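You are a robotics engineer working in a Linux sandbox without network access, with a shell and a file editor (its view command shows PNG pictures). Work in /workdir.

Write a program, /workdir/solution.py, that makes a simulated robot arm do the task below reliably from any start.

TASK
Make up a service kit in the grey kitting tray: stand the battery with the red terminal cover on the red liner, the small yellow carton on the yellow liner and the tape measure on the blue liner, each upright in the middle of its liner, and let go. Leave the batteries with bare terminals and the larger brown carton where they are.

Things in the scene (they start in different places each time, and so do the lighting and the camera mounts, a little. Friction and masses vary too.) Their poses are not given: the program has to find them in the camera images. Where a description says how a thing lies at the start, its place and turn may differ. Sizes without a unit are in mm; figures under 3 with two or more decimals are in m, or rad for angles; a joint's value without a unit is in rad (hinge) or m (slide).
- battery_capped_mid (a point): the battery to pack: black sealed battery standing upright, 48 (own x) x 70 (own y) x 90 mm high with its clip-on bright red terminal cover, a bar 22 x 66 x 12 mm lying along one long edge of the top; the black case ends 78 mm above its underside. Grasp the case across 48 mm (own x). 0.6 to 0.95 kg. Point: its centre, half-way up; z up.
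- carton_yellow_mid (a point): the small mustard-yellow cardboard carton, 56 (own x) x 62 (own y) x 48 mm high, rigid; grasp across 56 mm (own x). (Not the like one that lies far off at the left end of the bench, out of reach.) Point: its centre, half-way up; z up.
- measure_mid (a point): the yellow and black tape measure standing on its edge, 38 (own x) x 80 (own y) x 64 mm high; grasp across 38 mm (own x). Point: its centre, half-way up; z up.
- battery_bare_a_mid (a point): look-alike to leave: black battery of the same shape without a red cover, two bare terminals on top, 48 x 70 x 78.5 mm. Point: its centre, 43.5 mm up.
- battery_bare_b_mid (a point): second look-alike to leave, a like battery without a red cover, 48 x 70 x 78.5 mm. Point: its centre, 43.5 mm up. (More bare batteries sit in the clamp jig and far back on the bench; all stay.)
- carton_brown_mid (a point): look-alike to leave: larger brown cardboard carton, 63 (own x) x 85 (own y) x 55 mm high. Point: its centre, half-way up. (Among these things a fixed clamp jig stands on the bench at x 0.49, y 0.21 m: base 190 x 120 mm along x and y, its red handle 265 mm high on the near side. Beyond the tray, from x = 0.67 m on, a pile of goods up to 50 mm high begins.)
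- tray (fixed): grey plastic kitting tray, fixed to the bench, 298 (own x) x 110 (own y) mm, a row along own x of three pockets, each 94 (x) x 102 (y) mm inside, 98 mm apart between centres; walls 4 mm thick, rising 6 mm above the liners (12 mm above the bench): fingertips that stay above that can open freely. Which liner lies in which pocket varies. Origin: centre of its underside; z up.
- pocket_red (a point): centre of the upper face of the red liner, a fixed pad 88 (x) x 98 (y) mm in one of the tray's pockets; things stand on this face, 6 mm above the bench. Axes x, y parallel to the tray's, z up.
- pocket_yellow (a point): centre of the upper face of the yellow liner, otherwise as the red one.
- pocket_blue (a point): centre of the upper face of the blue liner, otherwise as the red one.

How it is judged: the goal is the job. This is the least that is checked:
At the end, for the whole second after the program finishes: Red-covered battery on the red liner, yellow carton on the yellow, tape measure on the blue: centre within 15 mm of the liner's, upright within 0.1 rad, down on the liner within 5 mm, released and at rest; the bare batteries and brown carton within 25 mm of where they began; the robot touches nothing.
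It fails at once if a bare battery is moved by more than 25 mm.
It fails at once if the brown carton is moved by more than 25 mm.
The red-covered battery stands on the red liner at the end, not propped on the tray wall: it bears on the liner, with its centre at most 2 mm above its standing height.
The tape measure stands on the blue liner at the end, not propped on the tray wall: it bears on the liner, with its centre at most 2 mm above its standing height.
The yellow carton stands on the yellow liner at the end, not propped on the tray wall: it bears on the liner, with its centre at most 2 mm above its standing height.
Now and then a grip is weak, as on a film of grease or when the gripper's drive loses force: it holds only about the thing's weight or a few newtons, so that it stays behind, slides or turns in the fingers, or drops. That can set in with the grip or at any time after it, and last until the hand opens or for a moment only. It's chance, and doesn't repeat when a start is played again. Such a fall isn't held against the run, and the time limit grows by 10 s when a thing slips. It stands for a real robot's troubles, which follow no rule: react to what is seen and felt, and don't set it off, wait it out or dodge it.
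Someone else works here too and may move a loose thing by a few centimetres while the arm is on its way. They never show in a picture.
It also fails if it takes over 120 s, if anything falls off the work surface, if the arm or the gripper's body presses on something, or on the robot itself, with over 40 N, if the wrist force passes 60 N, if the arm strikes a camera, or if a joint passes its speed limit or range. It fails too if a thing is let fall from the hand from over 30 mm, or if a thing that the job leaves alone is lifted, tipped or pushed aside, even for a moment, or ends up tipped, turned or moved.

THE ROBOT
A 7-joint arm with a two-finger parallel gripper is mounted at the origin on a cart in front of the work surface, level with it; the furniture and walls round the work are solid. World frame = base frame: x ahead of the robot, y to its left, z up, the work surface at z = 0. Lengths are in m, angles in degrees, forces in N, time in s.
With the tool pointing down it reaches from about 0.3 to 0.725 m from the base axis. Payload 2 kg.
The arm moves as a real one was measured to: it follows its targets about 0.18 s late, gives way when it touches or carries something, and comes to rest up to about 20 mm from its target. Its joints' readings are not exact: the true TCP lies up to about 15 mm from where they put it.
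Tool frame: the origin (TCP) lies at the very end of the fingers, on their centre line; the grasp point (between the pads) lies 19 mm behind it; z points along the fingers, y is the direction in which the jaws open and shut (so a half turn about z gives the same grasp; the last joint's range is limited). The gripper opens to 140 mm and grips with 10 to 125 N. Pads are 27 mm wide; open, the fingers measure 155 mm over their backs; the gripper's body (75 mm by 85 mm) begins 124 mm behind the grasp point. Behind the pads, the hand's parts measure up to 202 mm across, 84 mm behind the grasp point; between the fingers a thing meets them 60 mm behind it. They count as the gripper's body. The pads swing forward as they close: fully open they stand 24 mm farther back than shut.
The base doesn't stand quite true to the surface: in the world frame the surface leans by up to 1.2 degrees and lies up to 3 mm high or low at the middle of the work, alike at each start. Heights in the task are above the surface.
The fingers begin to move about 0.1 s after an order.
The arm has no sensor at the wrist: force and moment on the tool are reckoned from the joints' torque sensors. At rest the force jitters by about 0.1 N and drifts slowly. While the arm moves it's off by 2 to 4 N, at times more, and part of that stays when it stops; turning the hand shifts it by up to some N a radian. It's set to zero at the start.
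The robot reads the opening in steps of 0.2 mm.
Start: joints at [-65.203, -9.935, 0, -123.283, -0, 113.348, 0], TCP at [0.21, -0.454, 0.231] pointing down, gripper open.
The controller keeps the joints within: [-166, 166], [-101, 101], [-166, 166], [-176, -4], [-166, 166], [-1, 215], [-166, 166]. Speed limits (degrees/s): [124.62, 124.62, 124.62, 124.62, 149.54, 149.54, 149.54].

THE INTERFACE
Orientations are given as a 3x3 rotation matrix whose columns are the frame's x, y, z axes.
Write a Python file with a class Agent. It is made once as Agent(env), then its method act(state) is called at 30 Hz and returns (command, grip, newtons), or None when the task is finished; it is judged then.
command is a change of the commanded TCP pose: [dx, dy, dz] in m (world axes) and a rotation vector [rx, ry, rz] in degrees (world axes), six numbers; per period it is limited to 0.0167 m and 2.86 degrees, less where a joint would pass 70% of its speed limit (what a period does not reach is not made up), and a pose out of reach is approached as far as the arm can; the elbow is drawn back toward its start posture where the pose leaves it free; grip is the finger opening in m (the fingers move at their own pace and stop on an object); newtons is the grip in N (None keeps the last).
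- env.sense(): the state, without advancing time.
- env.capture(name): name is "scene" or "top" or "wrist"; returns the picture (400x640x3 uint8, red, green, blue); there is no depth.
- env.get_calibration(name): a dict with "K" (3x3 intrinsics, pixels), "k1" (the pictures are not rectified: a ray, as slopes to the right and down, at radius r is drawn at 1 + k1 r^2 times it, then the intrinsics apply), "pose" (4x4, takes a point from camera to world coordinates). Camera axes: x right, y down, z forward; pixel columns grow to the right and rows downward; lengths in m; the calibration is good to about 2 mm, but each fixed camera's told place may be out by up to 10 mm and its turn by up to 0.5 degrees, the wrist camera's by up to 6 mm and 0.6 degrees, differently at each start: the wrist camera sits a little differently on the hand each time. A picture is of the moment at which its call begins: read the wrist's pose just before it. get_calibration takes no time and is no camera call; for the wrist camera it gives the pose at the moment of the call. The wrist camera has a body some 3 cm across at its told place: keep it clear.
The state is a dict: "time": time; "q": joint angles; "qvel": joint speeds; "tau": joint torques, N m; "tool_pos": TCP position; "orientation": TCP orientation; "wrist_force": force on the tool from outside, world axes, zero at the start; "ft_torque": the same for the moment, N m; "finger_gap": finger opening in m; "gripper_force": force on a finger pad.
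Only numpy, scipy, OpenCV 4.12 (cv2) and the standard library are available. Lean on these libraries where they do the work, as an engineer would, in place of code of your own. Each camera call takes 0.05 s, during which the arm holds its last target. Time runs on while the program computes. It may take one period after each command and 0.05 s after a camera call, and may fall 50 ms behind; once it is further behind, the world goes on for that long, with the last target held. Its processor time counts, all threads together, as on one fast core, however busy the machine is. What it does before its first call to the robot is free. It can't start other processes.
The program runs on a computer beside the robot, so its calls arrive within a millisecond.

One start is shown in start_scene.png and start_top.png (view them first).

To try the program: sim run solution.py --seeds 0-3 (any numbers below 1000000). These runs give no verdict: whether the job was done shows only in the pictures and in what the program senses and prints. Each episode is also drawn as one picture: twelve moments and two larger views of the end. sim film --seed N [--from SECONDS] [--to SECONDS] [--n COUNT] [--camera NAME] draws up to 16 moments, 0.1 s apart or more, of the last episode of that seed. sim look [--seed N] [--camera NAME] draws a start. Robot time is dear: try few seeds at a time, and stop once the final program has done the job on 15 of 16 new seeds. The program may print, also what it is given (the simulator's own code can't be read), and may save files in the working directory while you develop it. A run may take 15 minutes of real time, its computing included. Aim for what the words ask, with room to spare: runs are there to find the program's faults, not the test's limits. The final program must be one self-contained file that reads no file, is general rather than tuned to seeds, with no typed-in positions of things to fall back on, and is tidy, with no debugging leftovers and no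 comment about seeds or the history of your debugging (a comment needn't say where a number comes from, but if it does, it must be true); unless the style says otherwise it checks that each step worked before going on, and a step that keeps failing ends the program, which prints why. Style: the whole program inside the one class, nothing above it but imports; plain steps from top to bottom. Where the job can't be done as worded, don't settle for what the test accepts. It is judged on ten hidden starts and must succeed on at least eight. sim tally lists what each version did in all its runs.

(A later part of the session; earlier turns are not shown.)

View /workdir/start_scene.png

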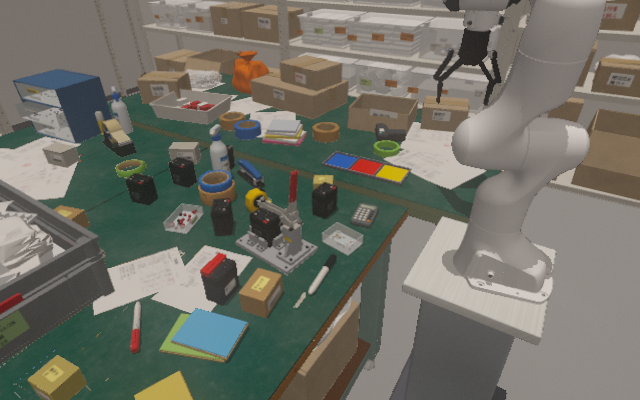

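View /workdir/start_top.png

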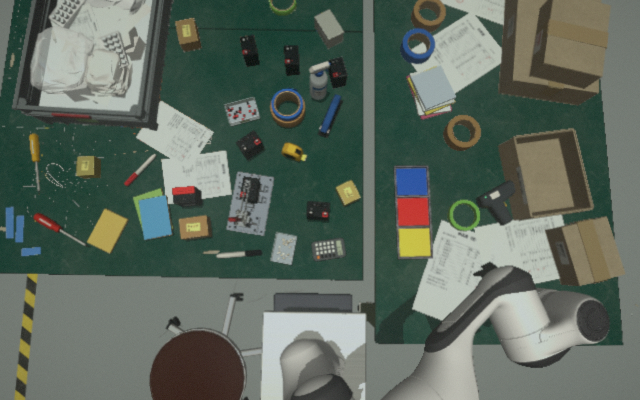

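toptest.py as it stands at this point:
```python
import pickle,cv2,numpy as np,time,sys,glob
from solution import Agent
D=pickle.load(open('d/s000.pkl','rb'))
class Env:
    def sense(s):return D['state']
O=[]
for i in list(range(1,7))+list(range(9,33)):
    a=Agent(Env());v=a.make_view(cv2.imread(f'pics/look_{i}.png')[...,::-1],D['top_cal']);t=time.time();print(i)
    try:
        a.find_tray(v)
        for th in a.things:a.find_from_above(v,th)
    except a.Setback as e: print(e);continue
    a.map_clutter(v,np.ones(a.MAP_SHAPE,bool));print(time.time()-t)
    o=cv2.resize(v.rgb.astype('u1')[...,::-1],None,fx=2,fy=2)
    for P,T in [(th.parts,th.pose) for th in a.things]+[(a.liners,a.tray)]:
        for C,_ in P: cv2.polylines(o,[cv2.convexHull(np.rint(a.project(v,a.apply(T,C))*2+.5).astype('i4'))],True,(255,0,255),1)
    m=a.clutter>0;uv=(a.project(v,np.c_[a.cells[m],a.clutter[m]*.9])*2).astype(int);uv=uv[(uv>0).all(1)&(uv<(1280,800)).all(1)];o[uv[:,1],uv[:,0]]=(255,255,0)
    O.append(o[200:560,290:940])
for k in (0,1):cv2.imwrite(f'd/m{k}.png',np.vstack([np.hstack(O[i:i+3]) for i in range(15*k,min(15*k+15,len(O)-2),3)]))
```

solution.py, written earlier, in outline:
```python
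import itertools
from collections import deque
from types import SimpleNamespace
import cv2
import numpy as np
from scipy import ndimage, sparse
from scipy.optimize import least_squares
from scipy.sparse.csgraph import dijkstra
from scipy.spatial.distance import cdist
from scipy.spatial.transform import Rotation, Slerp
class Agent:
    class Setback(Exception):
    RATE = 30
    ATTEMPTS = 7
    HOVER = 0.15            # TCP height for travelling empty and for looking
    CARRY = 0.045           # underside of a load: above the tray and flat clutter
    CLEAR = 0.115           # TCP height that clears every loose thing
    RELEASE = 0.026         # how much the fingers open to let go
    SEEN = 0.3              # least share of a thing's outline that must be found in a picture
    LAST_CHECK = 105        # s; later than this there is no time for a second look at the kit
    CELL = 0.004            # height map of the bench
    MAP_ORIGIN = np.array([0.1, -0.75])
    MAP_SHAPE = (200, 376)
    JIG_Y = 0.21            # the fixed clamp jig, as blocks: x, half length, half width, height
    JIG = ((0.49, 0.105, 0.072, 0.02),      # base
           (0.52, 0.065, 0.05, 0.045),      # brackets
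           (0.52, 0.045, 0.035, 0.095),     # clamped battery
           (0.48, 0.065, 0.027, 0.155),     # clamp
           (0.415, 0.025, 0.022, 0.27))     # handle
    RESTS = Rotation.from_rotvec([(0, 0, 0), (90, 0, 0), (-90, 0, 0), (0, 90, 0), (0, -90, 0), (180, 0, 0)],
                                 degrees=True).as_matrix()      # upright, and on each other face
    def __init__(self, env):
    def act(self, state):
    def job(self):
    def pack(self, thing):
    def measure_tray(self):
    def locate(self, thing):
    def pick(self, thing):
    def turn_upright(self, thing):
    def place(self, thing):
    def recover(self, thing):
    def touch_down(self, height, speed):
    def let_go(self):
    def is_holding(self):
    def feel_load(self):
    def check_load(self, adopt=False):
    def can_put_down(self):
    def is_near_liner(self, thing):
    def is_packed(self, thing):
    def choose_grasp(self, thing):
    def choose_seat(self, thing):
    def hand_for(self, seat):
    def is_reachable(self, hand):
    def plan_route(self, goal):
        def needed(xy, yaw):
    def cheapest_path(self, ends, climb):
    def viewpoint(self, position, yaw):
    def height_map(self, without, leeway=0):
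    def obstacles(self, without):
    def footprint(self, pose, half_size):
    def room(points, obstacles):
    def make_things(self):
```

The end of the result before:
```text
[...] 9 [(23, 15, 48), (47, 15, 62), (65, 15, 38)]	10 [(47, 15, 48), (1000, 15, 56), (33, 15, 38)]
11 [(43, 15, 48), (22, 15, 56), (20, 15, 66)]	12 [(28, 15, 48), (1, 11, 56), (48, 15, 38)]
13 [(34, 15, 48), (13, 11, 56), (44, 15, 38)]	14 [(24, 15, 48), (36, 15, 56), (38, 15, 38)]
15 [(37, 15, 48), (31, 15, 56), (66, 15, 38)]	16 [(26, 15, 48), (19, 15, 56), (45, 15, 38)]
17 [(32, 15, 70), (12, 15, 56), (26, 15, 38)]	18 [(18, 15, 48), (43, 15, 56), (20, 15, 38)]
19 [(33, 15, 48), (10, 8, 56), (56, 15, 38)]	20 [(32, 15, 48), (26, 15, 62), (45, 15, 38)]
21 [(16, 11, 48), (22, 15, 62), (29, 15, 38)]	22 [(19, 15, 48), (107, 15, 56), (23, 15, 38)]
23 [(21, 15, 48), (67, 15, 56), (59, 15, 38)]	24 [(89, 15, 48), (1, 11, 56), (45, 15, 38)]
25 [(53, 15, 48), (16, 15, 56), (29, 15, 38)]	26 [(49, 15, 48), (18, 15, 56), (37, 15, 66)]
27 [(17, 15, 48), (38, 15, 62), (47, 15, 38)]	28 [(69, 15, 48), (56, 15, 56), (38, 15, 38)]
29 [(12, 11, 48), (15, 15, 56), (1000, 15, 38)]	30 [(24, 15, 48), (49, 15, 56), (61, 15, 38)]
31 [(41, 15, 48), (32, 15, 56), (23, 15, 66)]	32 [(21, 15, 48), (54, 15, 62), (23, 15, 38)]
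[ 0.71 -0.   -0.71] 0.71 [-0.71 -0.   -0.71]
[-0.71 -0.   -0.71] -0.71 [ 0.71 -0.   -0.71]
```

```bash
cd /workdir; cat > jig.py <<'E'
import pickle,cv2,numpy as np
from types import SimpleNamespace as NS
from solution import Agent
a=Agent.__new__(Agent);O=[]
D,L=pickle.load(open('d/p1.pkl','rb'));W=[d for d in D if d['name']=='wrist']
Vs=[(NS(**W[i]['cal']),W[i]['img']) for i in (6,8,9,12)]
R,_=pickle.load(open('d/r_ae966.pkl','rb'));Vs+=[(NS(**r),r['img']) for r in R if 27.9<r['t']<28.1]
R,_=pickle.load(open('d/r_4d3fa.pkl','rb'));Vs+=[(NS(**r),r['img']) for r in R if 59.9<r['t']<60.1]
for v,im in Vs:
    o=im[...,::-1].copy()
    for x,hx,hy,h in a.JIG:
        p=a.project(v,a.box((1e3*(x-hx),1e3*(x+hx)),(210-1e3*hy,210+1e3*hy),(1e3*h,)));cv2.polylines(o,[cv2.convexHull(p.astype('i4'))],True,(255,0,255),1)
    O.append(o)
cv2.imwrite('d/m.png',np.vstack([np.hstack(O[:3]),np.hstack(O[3:6])]))
E
python3 jig.py; python3 toptest.py >/dev/null
```

View /workdir/d/m.png

View /workdir/d/m0.png

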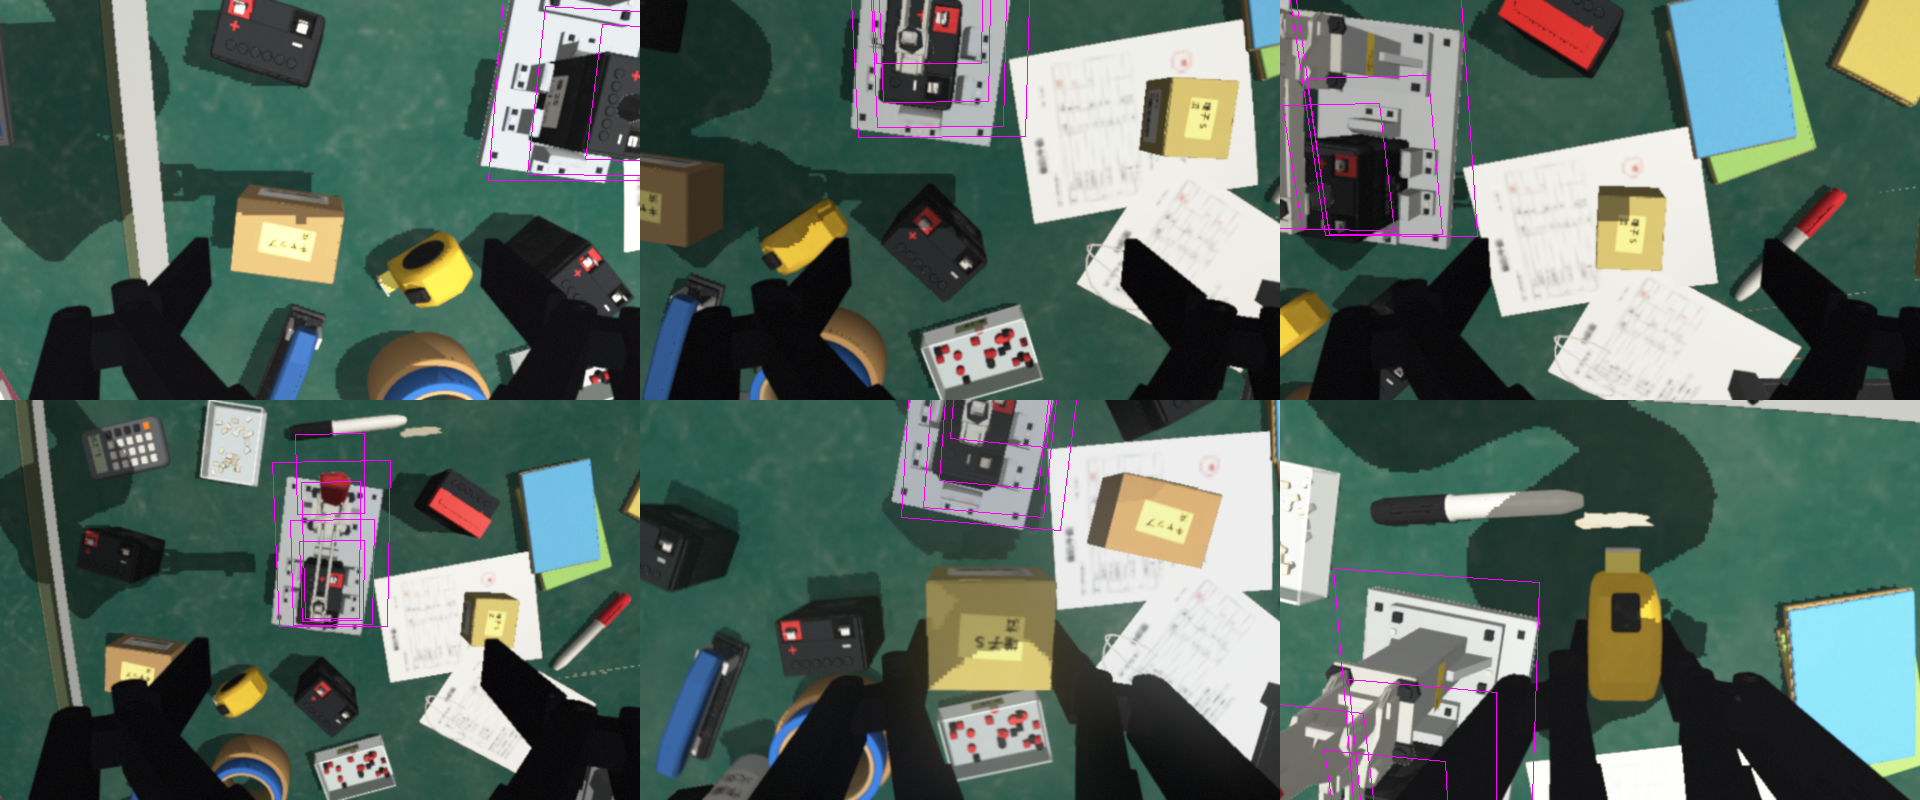

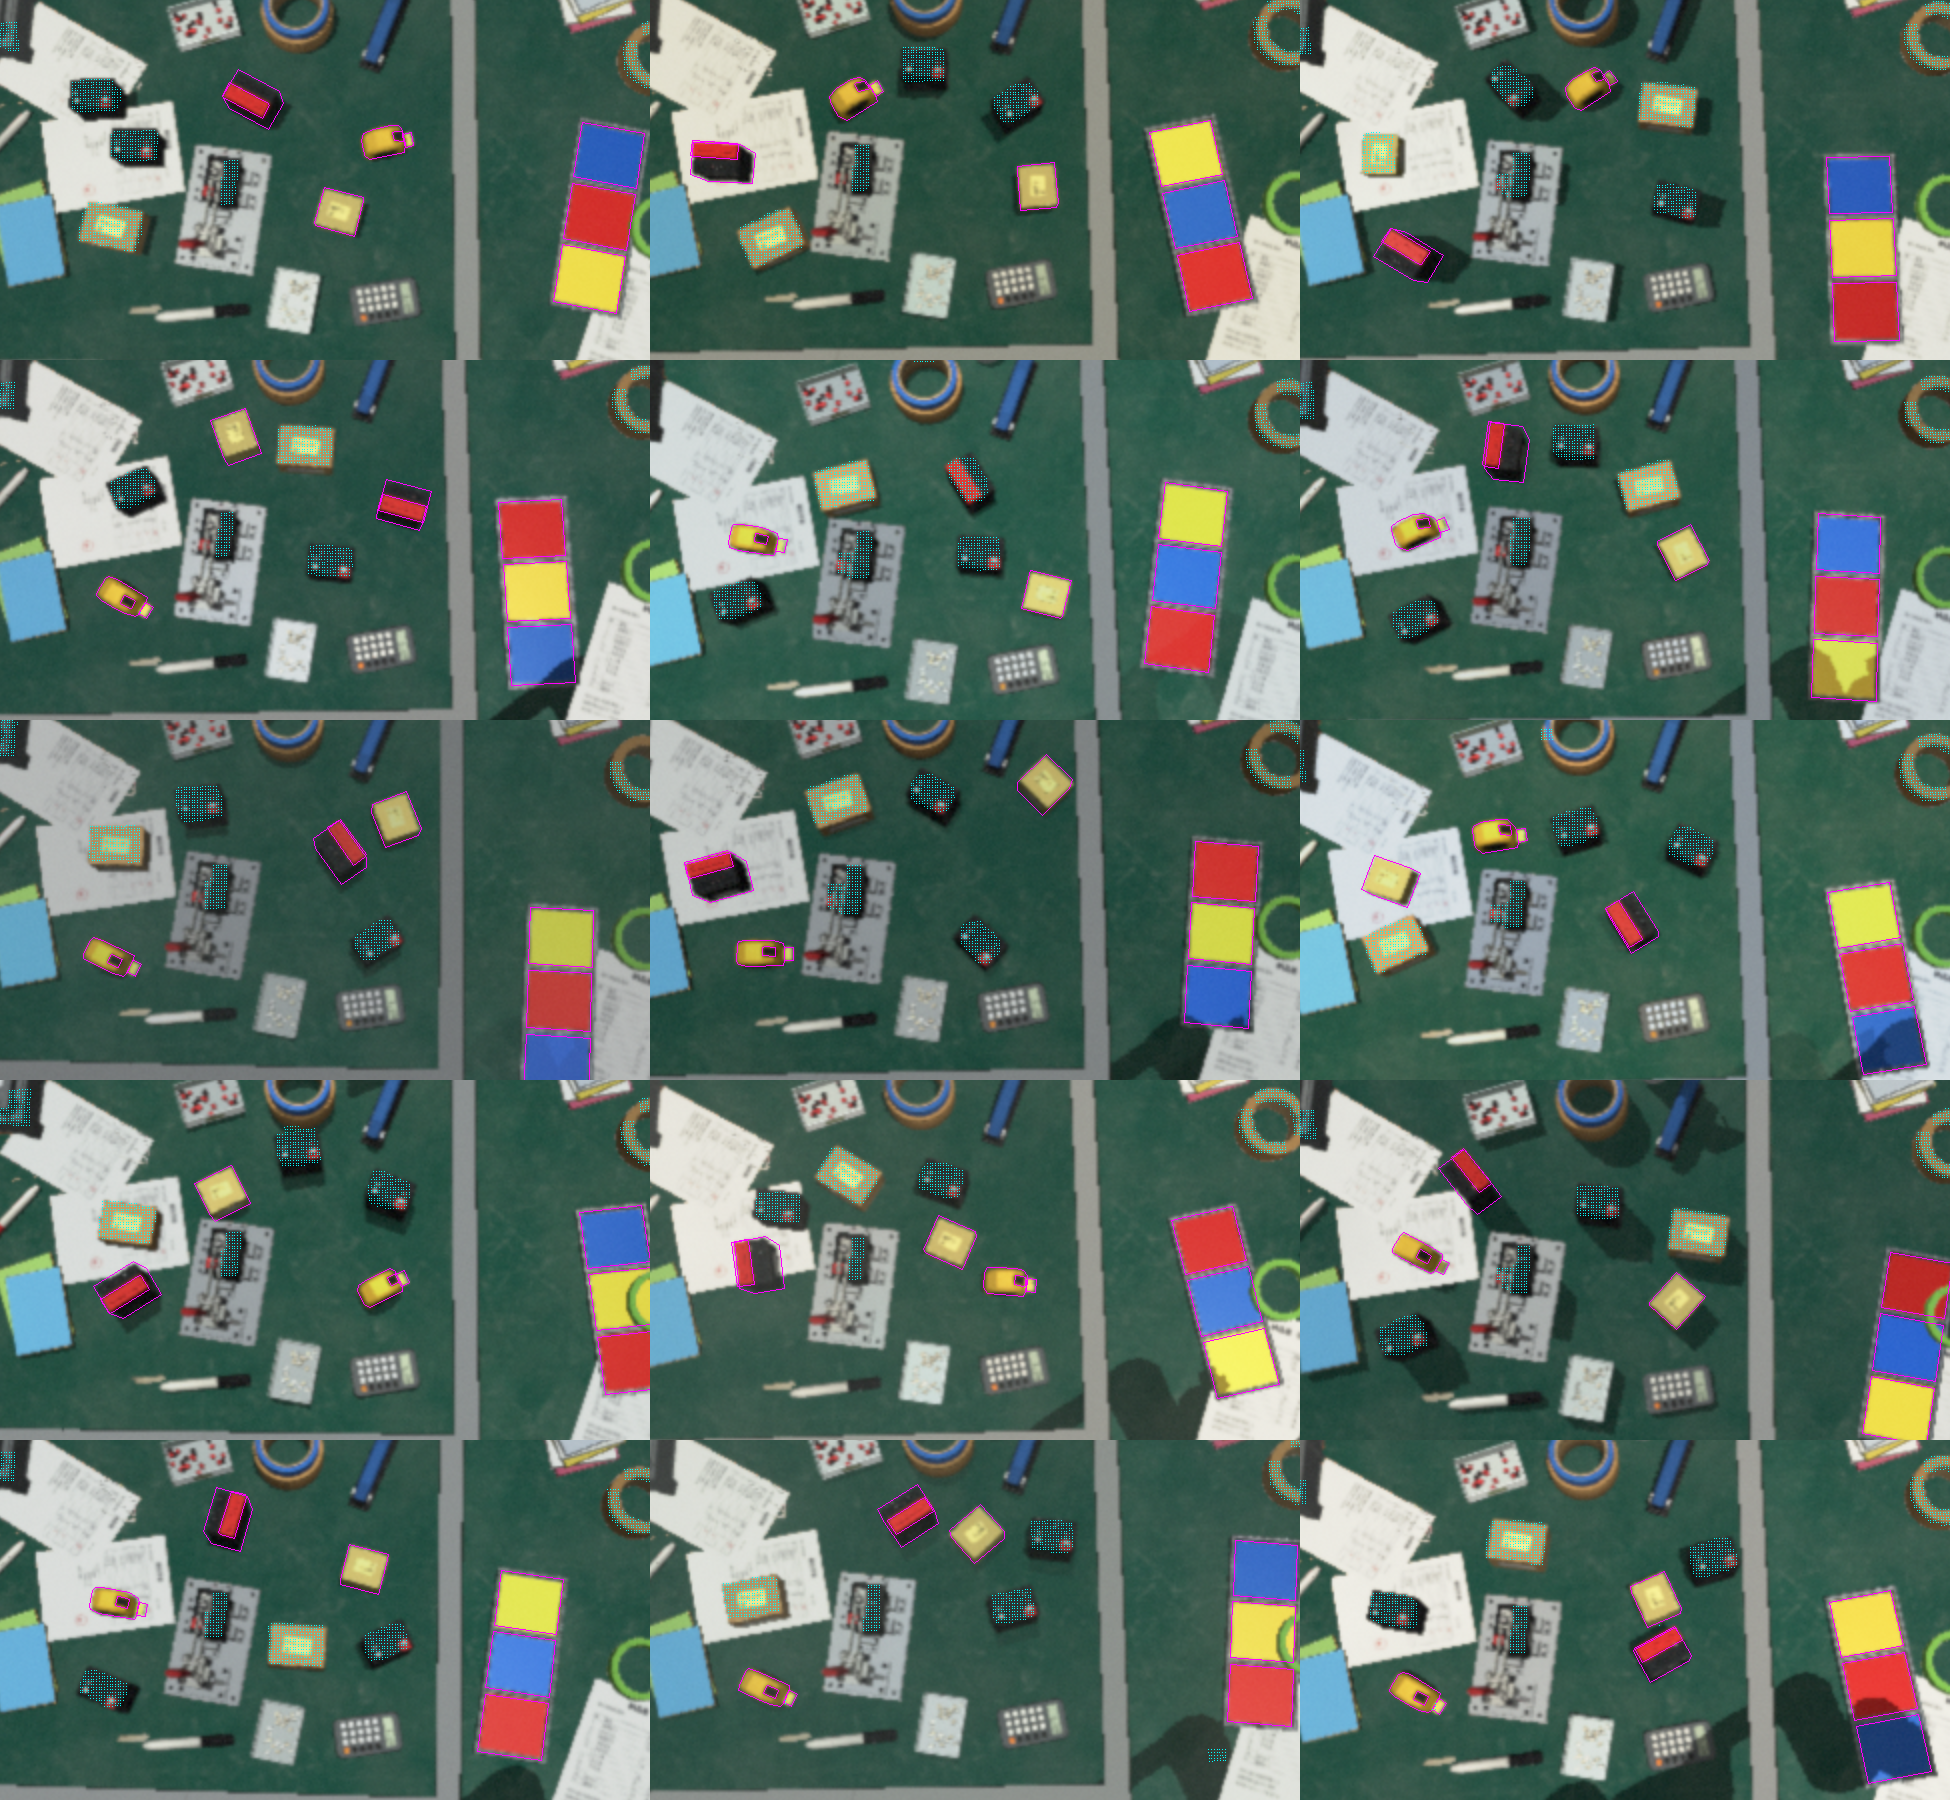

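```bash
cd /workdir; for s in $(seq 30 69); do sim look --seed $s --camera top >/dev/null; done; cat > amb.py <<'E'
import pickle,cv2,numpy as np,time,sys,glob
from solution import Agent
D=pickle.load(open('d/s000.pkl','rb'))
class Env:
    def sense(s):return D['state']
class A(Agent):
    def fit(s,*a,**k):
        r=super().fit(*a,**k);s.F.append(r);return r
for i in list(range(1,7))+list(range(9,33))+list(range(57,97)):
    a=A(Env());v=a.make_view(cv2.imread(f'pics/look_{i}.png')[...,::-1],D['top_cal']);a.F=[]
    a.find_tray(v);o=['tray %.2f'%max(f[1] for f in a.F)]
    for th in a.things:
        a.F=[];a.find_from_above(v,th);F=sorted(((q*a.plausibility(v,th,p),p[:2,3]) for p,q in a.F),key=lambda f:-f[0])
        G=[f for f in F if np.linalg.norm(f[1]-F[0][1])>.04]
        o.append('%s %.2f %s'%(th.name[:3],F[0][0],F[0][1].round(2))+(' / %.2f %s'%(G[0][0],G[0][1].round(2)) if G else ''))
    print(i,' | '.join(o))
E
python3 amb.py
```

```text
1 tray 0.95 | bat 0.96 [0.62 0.15] / 0.33 [-0.02  0.37] | car 0.99 [0.45 0.02] / 0.85 [0.4  0.63] | tap 0.86 [ 0.55 -0.05]
2 tray 0.97 | bat 0.97 [0.53 0.42] | car 0.97 [ 0.49 -0.06] | tap 0.85 [0.63 0.23]
3 tray 0.89 | bat 0.90 [0.39 0.37] / 0.20 [0.5  0.56] | car 0.83 [0.35 0.65] / 0.78 [0.54 0.41] | tap 0.87 [0.64 0.1 ] / 0.46 [ 0.39 -0.29]
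4 tray 0.92 | bat 0.94 [ 0.55 -0.08] / 0.40 [0.04 0.3 ] | car 0.97 [0.66 0.18] / 0.82 [0.35 0.65] | tap 0.95 [0.42 0.35] / 0.49 [ 0.42 -0.25]
5 tray 0.96 | bat 0.40 [-0.01  0.28] / 0.34 [-0.05  0.37] | car 0.98 [ 0.41 -0.07] / 0.83 [0.31 0.67] | tap 0.88 [0.51 0.38]
6 tray 0.83 | bat 0.90 [0.63 0.22] / 0.38 [-0.04  0.21] | car 0.88 [ 0.48 -0.05] / 0.82 [0.34 0.65] | tap 0.80 [0.52 0.36]
9 tray 0.89 | bat 0.96 [0.57 0.02] | car 0.80 [ 0.62 -0.07] | tap 0.91 [0.42 0.37] / 0.51 [ 0.44 -0.29]
10 tray 0.95 | bat 0.93 [0.54 0.43] / 0.44 [0.03 0.31] | car 0.89 [ 0.68 -0.07] | tap 0.86 [0.42 0.37]
11 tray 0.90 | bat 0.97 [0.46 0.03] / 0.27 [-0.1   0.26] | car 0.90 [0.53 0.4 ] / 0.83 [0.33 0.67] | tap 0.85 [0.6  0.24] / 0.49 [ 0.47 -0.3 ]
12 tray 0.86 | bat 0.87 [0.46 0.34] / 0.30 [0.01 0.39] | car 0.89 [0.61 0.2 ] / 0.82 [0.37 0.63] | tap 0.78 [ 0.45 -0.04] / 0.60 [ 0.42 -0.39]
13 tray 0.82 | bat 0.80 [0.49 0.37] | car 0.84 [0.53 0.08] / 0.80 [0.34 0.67] | tap 0.82 [ 0.46 -0.01] / 0.43 [ 0.34 -0.34]
14 tray 0.90 | bat 0.95 [0.62 0.28] / 0.38 [0.01 0.29] | car 1.01 [ 0.43 -0.04] / 0.82 [0.34 0.66] | tap 0.91 [0.52 0.36]
15 tray 0.85 | bat 0.89 [0.65 0.19] / 0.37 [0.05 0.34] | car 0.84 [ 0.58 -0.02] | tap 0.87 [0.53 0.37] / 0.51 [ 0.53 -0.25]
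16 tray 0.95 | bat 0.92 [0.66 0.14] | car 0.89 [0.63 0.03] / 0.82 [0.36 0.65] | tap 0.96 [0.4  0.36] / 0.49 [ 0.48 -0.38]
17 tray 0.95 | bat 0.98 [ 0.44 -0.02] / 0.21 [0.48 0.57] | car 0.97 [ 0.53 -0.01] / 0.83 [0.37 0.64] | tap 0.86 [0.39 0.36]
18 tray 0.97 | bat 0.91 [0.47 0.39] | car 0.94 [0.38 0.38] / 0.85 [0.4  0.63] | tap 0.81 [ 0.45 -0.01] / 0.53 [ 0.3  -0.33]
19 tray 0.89 | bat 0.99 [0.45 0.02] / 0.36 [-0.01  0.37] | car 0.88 [0.46 0.32] / 0.83 [0.36 0.64] | tap 0.79 [ 0.57 -0.05] / 0.50 [ 0.49 -0.29]
20 tray 0.93 | bat 0.95 [0.54 0.38] | car 0.83 [0.43 0.36] / 0.82 [0.35 0.66] | tap 0.83 [0.66 0.09]
21 tray 0.86 | bat 0.88 [0.51 0.31] / 0.21 [0.5  0.53] | car 0.97 [0.62 0.12] / 0.84 [0.4  0.61] | tap 0.83 [ 0.58 -0.04]
22 tray 0.85 | bat 0.91 [ 0.49 -0.03] | car 0.93 [0.3  0.39] / 0.83 [0.39 0.63] | tap 0.80 [0.63 0.09] / 0.52 [ 0.55 -0.33]
23 tray 0.86 | bat 0.94 [0.6  0.12] | car 0.99 [0.36 0.38] / 0.82 [0.34 0.67] | tap 0.83 [ 0.58 -0.03] / 0.52 [ 0.55 -0.27]
24 tray 0.84 | bat 0.97 [ 0.58 -0.09] / 0.33 [-0.08  0.37] | car 0.82 [0.35 0.67] / 0.71 [0.56 0.33] | tap 0.91 [0.39 0.37] / 0.49 [ 0.43 -0.3 ]
25 tray 0.87 | bat 0.95 [ 0.52 -0.02] / 0.30 [-0.1   0.26] | car 0.83 [0.53 0.32] / 0.82 [0.35 0.65] | tap 0.90 [0.38 0.35]
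26 tray 0.84 | bat 0.87 [0.53 0.39] / 0.35 [0.  0.4] | car 0.95 [0.51 0.02] | tap 0.82 [0.64 0.25]
27 tray 0.95 | bat 0.93 [0.6  0.02] | car 0.87 [ 0.57 -0.07] / 0.83 [0.41 0.63] | tap 0.81 [ 0.45 -0.04] / 0.48 [ 0.4  -0.31]
28 tray 0.76 | bat 0.93 [0.35 0.39] / 0.36 [-0.05  0.39] | car 0.94 [0.61 0.06] | tap 0.84 [0.56 0.37] / 0.50 [ 0.51 -0.36]
29 tray 0.91 | bat 0.94 [0.6  0.07] / 0.50 [0.02 0.29] | car 0.97 [0.63 0.16] / 0.82 [0.35 0.66] | tap 0.91 [ 0.44 -0.  ] / 0.60 [0.39 0.63]
30 tray 0.83 | bat 0.78 [0.61 0.32] | car 0.94 [ 0.65 -0.07] | tap 0.72 [0.53 0.4 ] / 0.54 [ 0.54 -0.22]
31 tray 0.88 | bat 0.95 [0.53 0.03] / 0.31 [0.02 0.3 ] | car 0.92 [0.53 0.37] | tap 0.88 [0.62 0.27] / 0.48 [ 0.39 -0.34]
32 tray 0.91 | bat 0.99 [ 0.52 -0.06] / 0.22 [0.5  0.55] | car 0.95 [ 0.42 -0.06] / 0.80 [0.34 0.65] | tap 0.88 [0.37 0.36]
57 tray 0.87 | bat 0.41 [-0.06  0.21] / 0.36 [-0.03  0.28] | car 0.92 [ 0.6  -0.11] / 0.86 [0.42 0.63] | tap 0.79 [0.64 0.09]
58 tray 0.85 | bat 0.98 [ 0.48 -0.05] / 0.42 [0.02 0.28] | car 0.96 [0.47 0.08] / 0.67 [ 0.45 -0.28] | tap 0.82 [0.54 0.39] / 0.49 [ 0.46 -0.24]
59 tray 0.90 | bat 0.87 [0.64 0.19] | car 0.81 [0.4  0.65] / 0.80 [0.61 0.04] | tap 0.89 [0.54 0.39] / 0.52 [ 0.54 -0.25]
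60 tray 0.93 | bat 0.98 [ 0.48 -0.05] / 0.42 [0.01 0.26] | car 0.94 [ 0.58 -0.01] / 0.84 [0.37 0.61] | tap 0.86 [0.6  0.22]
61 tray 0.96 | bat 0.96 [ 0.58 -0.09] | car 0.86 [0.65 0.11] / 0.82 [0.35 0.66] | tap 0.88 [0.63 0.23] / 0.50 [ 0.54 -0.3 ]
62 tray 0.91 | bat 0.97 [ 0.48 -0.04] | car 0.81 [0.35 0.67] / 0.74 [0.6  0.34] | tap 0.84 [0.63 0.11] / 0.47 [0.36 0.67]
63 tray 0.90 | bat 0.89 [0.59 0.21] / 0.37 [-0.01  0.3 ] | car 0.91 [0.61 0.08] / 0.83 [0.38 0.62] | tap 0.91 [0.41 0.33] / 0.48 [ 0.34 -0.35]
64 tray 0.89 | bat 0.91 [0.32 0.4 ] | car 0.83 [0.54 0.35] / 0.82 [0.36 0.66] | tap 0.82 [ 0.57 -0.05]
65 tray 0.94 | bat 0.93 [0.62 0.17] / 0.21 [0.51 0.57] | car 0.83 [0.35 0.34] / 0.81 [0.34 0.65] | tap 0.84 [0.63 0.08] / 0.46 [ 0.53 -0.37]
66 tray 0.93 | bat 0.97 [ 0.53 -0.02] / 0.36 [-0.09  0.27] | car 0.97 [0.66 0.18] / 0.82 [0.4  0.62] | tap 0.87 [0.55 0.35] / 0.52 [ 0.56 -0.32]
67 tray 0.98 | bat 0.91 [0.52 0.32] | car 0.99 [0.56 0.07] / 0.82 [0.36 0.64] | tap 0.83 [0.61 0.2 ] / 0.48 [0.37 0.63]
68 tray 0.93 | bat 0.98 [ 0.52 -0.08] / 0.34 [0.02 0.29] | car 0.81 [0.34 0.66] / 0.80 [0.51 0.39] | tap 0.85 [0.61 0.21]
69 tray 0.92 | bat 0.93 [0.47 0.06] | car 0.88 [0.56 0.04] / 0.81 [0.36 0.67] | tap 0.93 [0.4  0.35] / 0.50 [ 0.42 -0.33]
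70 tray 0.88 | bat 0.89 [0.63 0.29] / 0.39 [-0.1  0.3] | car 0.89 [0.48 0.34] / 0.84 [0.4  0.63] | tap 0.81 [ 0.47 -0.01] / 0.47 [ 0.44 -0.34]
71 tray 0.88 | bat 0.97 [ 0.44 -0.08] / 0.21 [0.52 0.53] | car 0.97 [0.57 0.02] / 0.84 [0.4  0.62] | tap 0.85 [0.4  0.34] / 0.48 [ 0.46 -0.38]
72 tray 0.90 | bat 0.95 [0.6  0.08] / 0.21 [0.49 0.57] | car 0.96 [0.33 0.36] / 0.82 [0.33 0.66] | tap 0.87 [0.52 0.37] / 0.49 [ 0.45 -0.22]
73 tray 0.96 | bat 0.88 [0.53 0.33] / 0.29 [-0.02  0.37] | car 0.86 [ 0.57 -0.07] / 0.84 [0.41 0.63] | tap 0.87 [0.64 0.22]
74 tray 0.98 | bat 0.92 [0.5  0.34] / 0.50 [0.03 0.27] | car 0.99 [0.62 0.2 ] / 0.82 [0.39 0.62] | tap 0.89 [ 0.46 -0.02] / 0.47 [0.34 0.64]
75 tray 0.87 | bat 0.96 [0.57 0.08] / 0.21 [0.49 0.54] | car 1.00 [ 0.55 -0.08] / 0.81 [0.33 0.65] | tap 0.89 [0.38 0.33]
76 tray 0.90 | bat 0.97 [ 0.57 -0.02] / 0.52 [-0.07  0.25] | car 0.93 [0.48 0.04] / 0.84 [0.37 0.65] | tap 0.82 [0.61 0.21] / 0.48 [ 0.34 -0.3 ]
77 tray 0.87 | bat 0.94 [ 0.56 -0.09] / 0.40 [0.03 0.28] | car 1.01 [0.62 0.13] / 0.83 [0.36 0.65] | tap 0.86 [0.4  0.35]
78 tray 0.90 | bat 0.96 [ 0.56 -0.08] / 0.44 [0.04 0.34] | car 0.96 [0.62 0.12] | tap 0.92 [0.64 0.24] / 0.52 [ 0.48 -0.27]
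79 tray 0.89 | bat 0.93 [ 0.49 -0.03] / 0.41 [0.02 0.3 ] | car 0.99 [0.49 0.06] / 0.84 [0.35 0.66] | tap 0.85 [0.4  0.35]
80 tray 0.96 | bat 0.96 [0.58 0.01] / 0.22 [0.52 0.54] | car 0.94 [ 0.47 -0.09] / 0.83 [0.41 0.61] | tap 0.82 [0.41 0.33] / 0.45 [0.37 0.63]
81 tray 0.83 | bat 0.90 [0.57 0.01] | car 0.94 [0.63 0.16] / 0.84 [0.4  0.64] | tap 0.85 [ 0.46 -0.03] / 0.48 [ 0.52 -0.3 ]
82 tray 0.90 | bat 0.95 [0.38 0.39] / 0.44 [0.02 0.3 ] | car 0.93 [0.62 0.13] | tap 0.82 [ 0.58 -0.04] / 0.49 [ 0.47 -0.28]
83 tray 0.81 | bat 0.89 [0.55 0.02] / 0.37 [0.04 0.32] | car 0.86 [ 0.51 -0.07] / 0.81 [0.38 0.64] | tap 0.86 [0.63 0.1 ] / 0.50 [ 0.55 -0.33]
84 tray 0.95 | bat 0.94 [ 0.62 -0.11] | car 0.96 [0.6 0. ] / 0.85 [0.39 0.36] | tap 0.83 [0.51 0.35] / 0.47 [ 0.35 -0.3 ]
85 tray 0.85 | bat 0.85 [0.54 0.36] | car 0.97 [0.62 0.16] | tap 0.76 [ 0.57 -0.02]
86 tray 0.83 | bat 0.90 [0.39 0.37] | car 0.82 [0.33 0.68] / 0.79 [0.6  0.09] | tap 0.51 [ 0.43 -0.3 ] / 0.50 [0.52 0.38]
87 tray 0.99 | bat 0.93 [ 0.41 -0.01] | car 0.95 [0.36 0.35] / 0.84 [0.36 0.65] | tap 0.84 [0.61 0.2 ] / 0.47 [0.37 0.65]
88 tray 0.97 | bat 0.89 [0.63 0.21] / 0.36 [-0.1   0.28] | car 0.91 [0.53 0.36] / 0.84 [0.35 0.64] | tap 0.89 [0.65 0.08]
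89 tray 0.91 | bat 0.95 [0.51 0.06] / 0.36 [0.03 0.29] | car 0.82 [0.34 0.66] / 0.78 [0.52 0.37] | tap 0.87 [0.61 0.24] / 0.50 [ 0.51 -0.37]
90 tray 0.89 | bat 0.94 [ 0.43 -0.08] | car 0.85 [0.53 0.  ] / 0.82 [0.35 0.64] | tap 0.79 [0.61 0.09] / 0.48 [ 0.27 -0.3 ]
91 tray 0.95 | bat 0.87 [0.56 0.37] / 0.21 [0.49 0.53] | car 0.97 [0.45 0.  ] / 0.82 [0.34 0.64] | tap 0.86 [0.61 0.19]
92 tray 0.88 | bat 0.91 [0.62 0.18] | car 0.87 [ 0.53 -0.01] / 0.82 [0.35 0.67] | tap 0.89 [0.38 0.38] / 0.50 [ 0.45 -0.27]
93 tray 0.87 | bat 0.83 [0.56 0.39] / 0.38 [0.03 0.29] | car 0.82 [0.35 0.64] / 0.82 [0.53 0.01] | tap 0.87 [0.65 0.09] / 0.53 [ 0.56 -0.31]
94 tray 0.89 | bat 0.94 [0.65 0.08] / 0.43 [0.04 0.25] | car 0.97 [0.43 0.35] / 0.84 [0.4 0.6] | tap 0.85 [0.52 0.35]
95 tray 0.85 | bat 0.93 [0.62 0.19] | car 0.95 [ 0.43 -0.02] / 0.82 [0.35 0.66] | tap 0.84 [0.53 0.39]
96 tray 0.83 | bat 0.89 [ 0.6 -0. ] | car 0.85 [0.55 0.33] / 0.81 [0.34 0.66] | tap 0.86 [ 0.44 -0.02] / 0.44 [0.34 0.66]
```

```bash
cd /workdir; cat > dbg.py <<'E'
exec(open('amb.py').read().split('for i in')[0])
O=[]
for i,k,c in((5,0,(305,160)),(57,0,None),(86,2,None),(3,1,None)):
    a=A(Env());v=a.make_view(cv2.imread(f'pics/look_{i}.png')[...,::-1],D['top_cal']);a.F=[];th=a.things[k]
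    print(i,[(s.round(2),round(ar*1e6)) for s,ar in a.blobs(v,th.parts[th.main][1],.05) if s[0]>.25 and np.linalg.norm(s)<.8])
    a.find_from_above(v,th);print([(p[:3,3].round(2).tolist(),round(q,2),round(a.plausibility(v,th,p),2)) for p,q in a.F if p[0,3]>.25])
    o=v.rgb[100:260,80:380,::-1].astype('u1');m=o.copy();m[v.colour[th.parts[th.main][1]][100:260,80:380]>0]=(255,0,255);O.append(np.hstack([o,m]))
cv2.imwrite('d/m.png',cv2.resize(np.vstack(O),None,fx=2.5,fy=2.5))
E
python3 dbg.py
```

View /workdir/d/m.png

```text
5 [(array([ 0.34, -0.26,  0.05]), 8469), (array([0.5 , 0.59, 0.05]), 860), (array([0.58, 0.05, 0.05]), 2135)]
[([0.48, 0.57, 0.04], np.float64(0.19), np.float64(1.05)), ([0.48, 0.57, 0.04], np.float64(0.18), np.float64(1.05)), ([0.51, 0.57, 0.04], np.float64(0.15), np.float64(1.05)), ([0.48, 0.58, 0.05], np.float64(0.21), np.float64(1.05))]
57 [(array([ 0.27, -0.3 ,  0.05]), 8183), (array([ 0.44, -0.05,  0.05]), 2113), (array([0.55, 0.56, 0.05]), 677)]
[]
86 [(array([0.35, 0.65, 0.05]), 7686), (array([ 0.42, -0.32,  0.05]), 7299), (array([0.52, 0.38, 0.05]), 1451)]
[([0.33, 0.68, 0.03], np.float64(0.44), np.float64(1.05)), ([0.33, 0.66, 0.03], np.float64(0.45), np.float64(1.05)), ([0.37, 0.66, 0.03], np.float64(0.36), np.float64(1.05)), ([0.33, 0.68, 0.03], np.float64(0.44), np.float64(1.05)), ([0.37, 0.65, 0.03], np.float64(0.42), np.float64(1.05)), ([0.43, -0.3, 0.03], np.float64(0.39), np.float64(1.05)), ([0.43, -0.34, 0.03], np.float64(0.34), np.float64(1.05)), ([0.42, -0.3, 0.03], np.float64(0.46), np.float64(1.05)), ([0.43, -0.3, 0.03], np.float64(0.49), np.float64(1.05)), ([0.41, -0.34, 0.03], np.float64(0.29), np.float64(1.05)), ([0.52, 0.38, 0.03], np.float64(0.48), np.float64(1.05)), ([0.53, 0.38, 0.03], np.float64(0.37), np.float64(1.05)), ([0.52, 0.38, 0.03], np.float64(0.48), np.float64(1.05)), ([0.53, 0.38, 0.03], np.float64(0.24), np.float64(1.05)), ([0.52, 0.37, 0.03], np.float64(0.31), np.float64(1.05))]
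3 [(array([0.37, 0.63, 0.05]), 10010), (array([0.54, 0.41, 0.05]), 3652), (array([ 0.61, -0.03,  0.05]), 1405)]
[([0.35, 0.65, 0.02], np.float64(0.77), np.float64(1.05)), ([0.35, 0.65, 0.02], np.float64(0.77), np.float64(1.05)), ([0.35, 0.65, 0.02], np.float64(0.79), np.float64(1.05)), ([0.35, 0.65, 0.02], np.float64(0.79), np.float64(1.05)), ([0.35, 0.65, 0.03], np.float64(0.76), np.float64(1.05)), ([0.54, 0.41, 0.02], np.float64(0.74), np.float64(1.05)), ([0.54, 0.41, 0.02], np.float64(0.74), np.float64(1.05)), ([0.54, 0.41, 0.02], np.float64(0.73), np.float64(1.05)), ([0.54, 0.41, 0.02], np.float64(0.73), np.float64(1.05)), ([0.54, 0.41, 0.02], np.float64(0.74), np.float64(1.05))]
```

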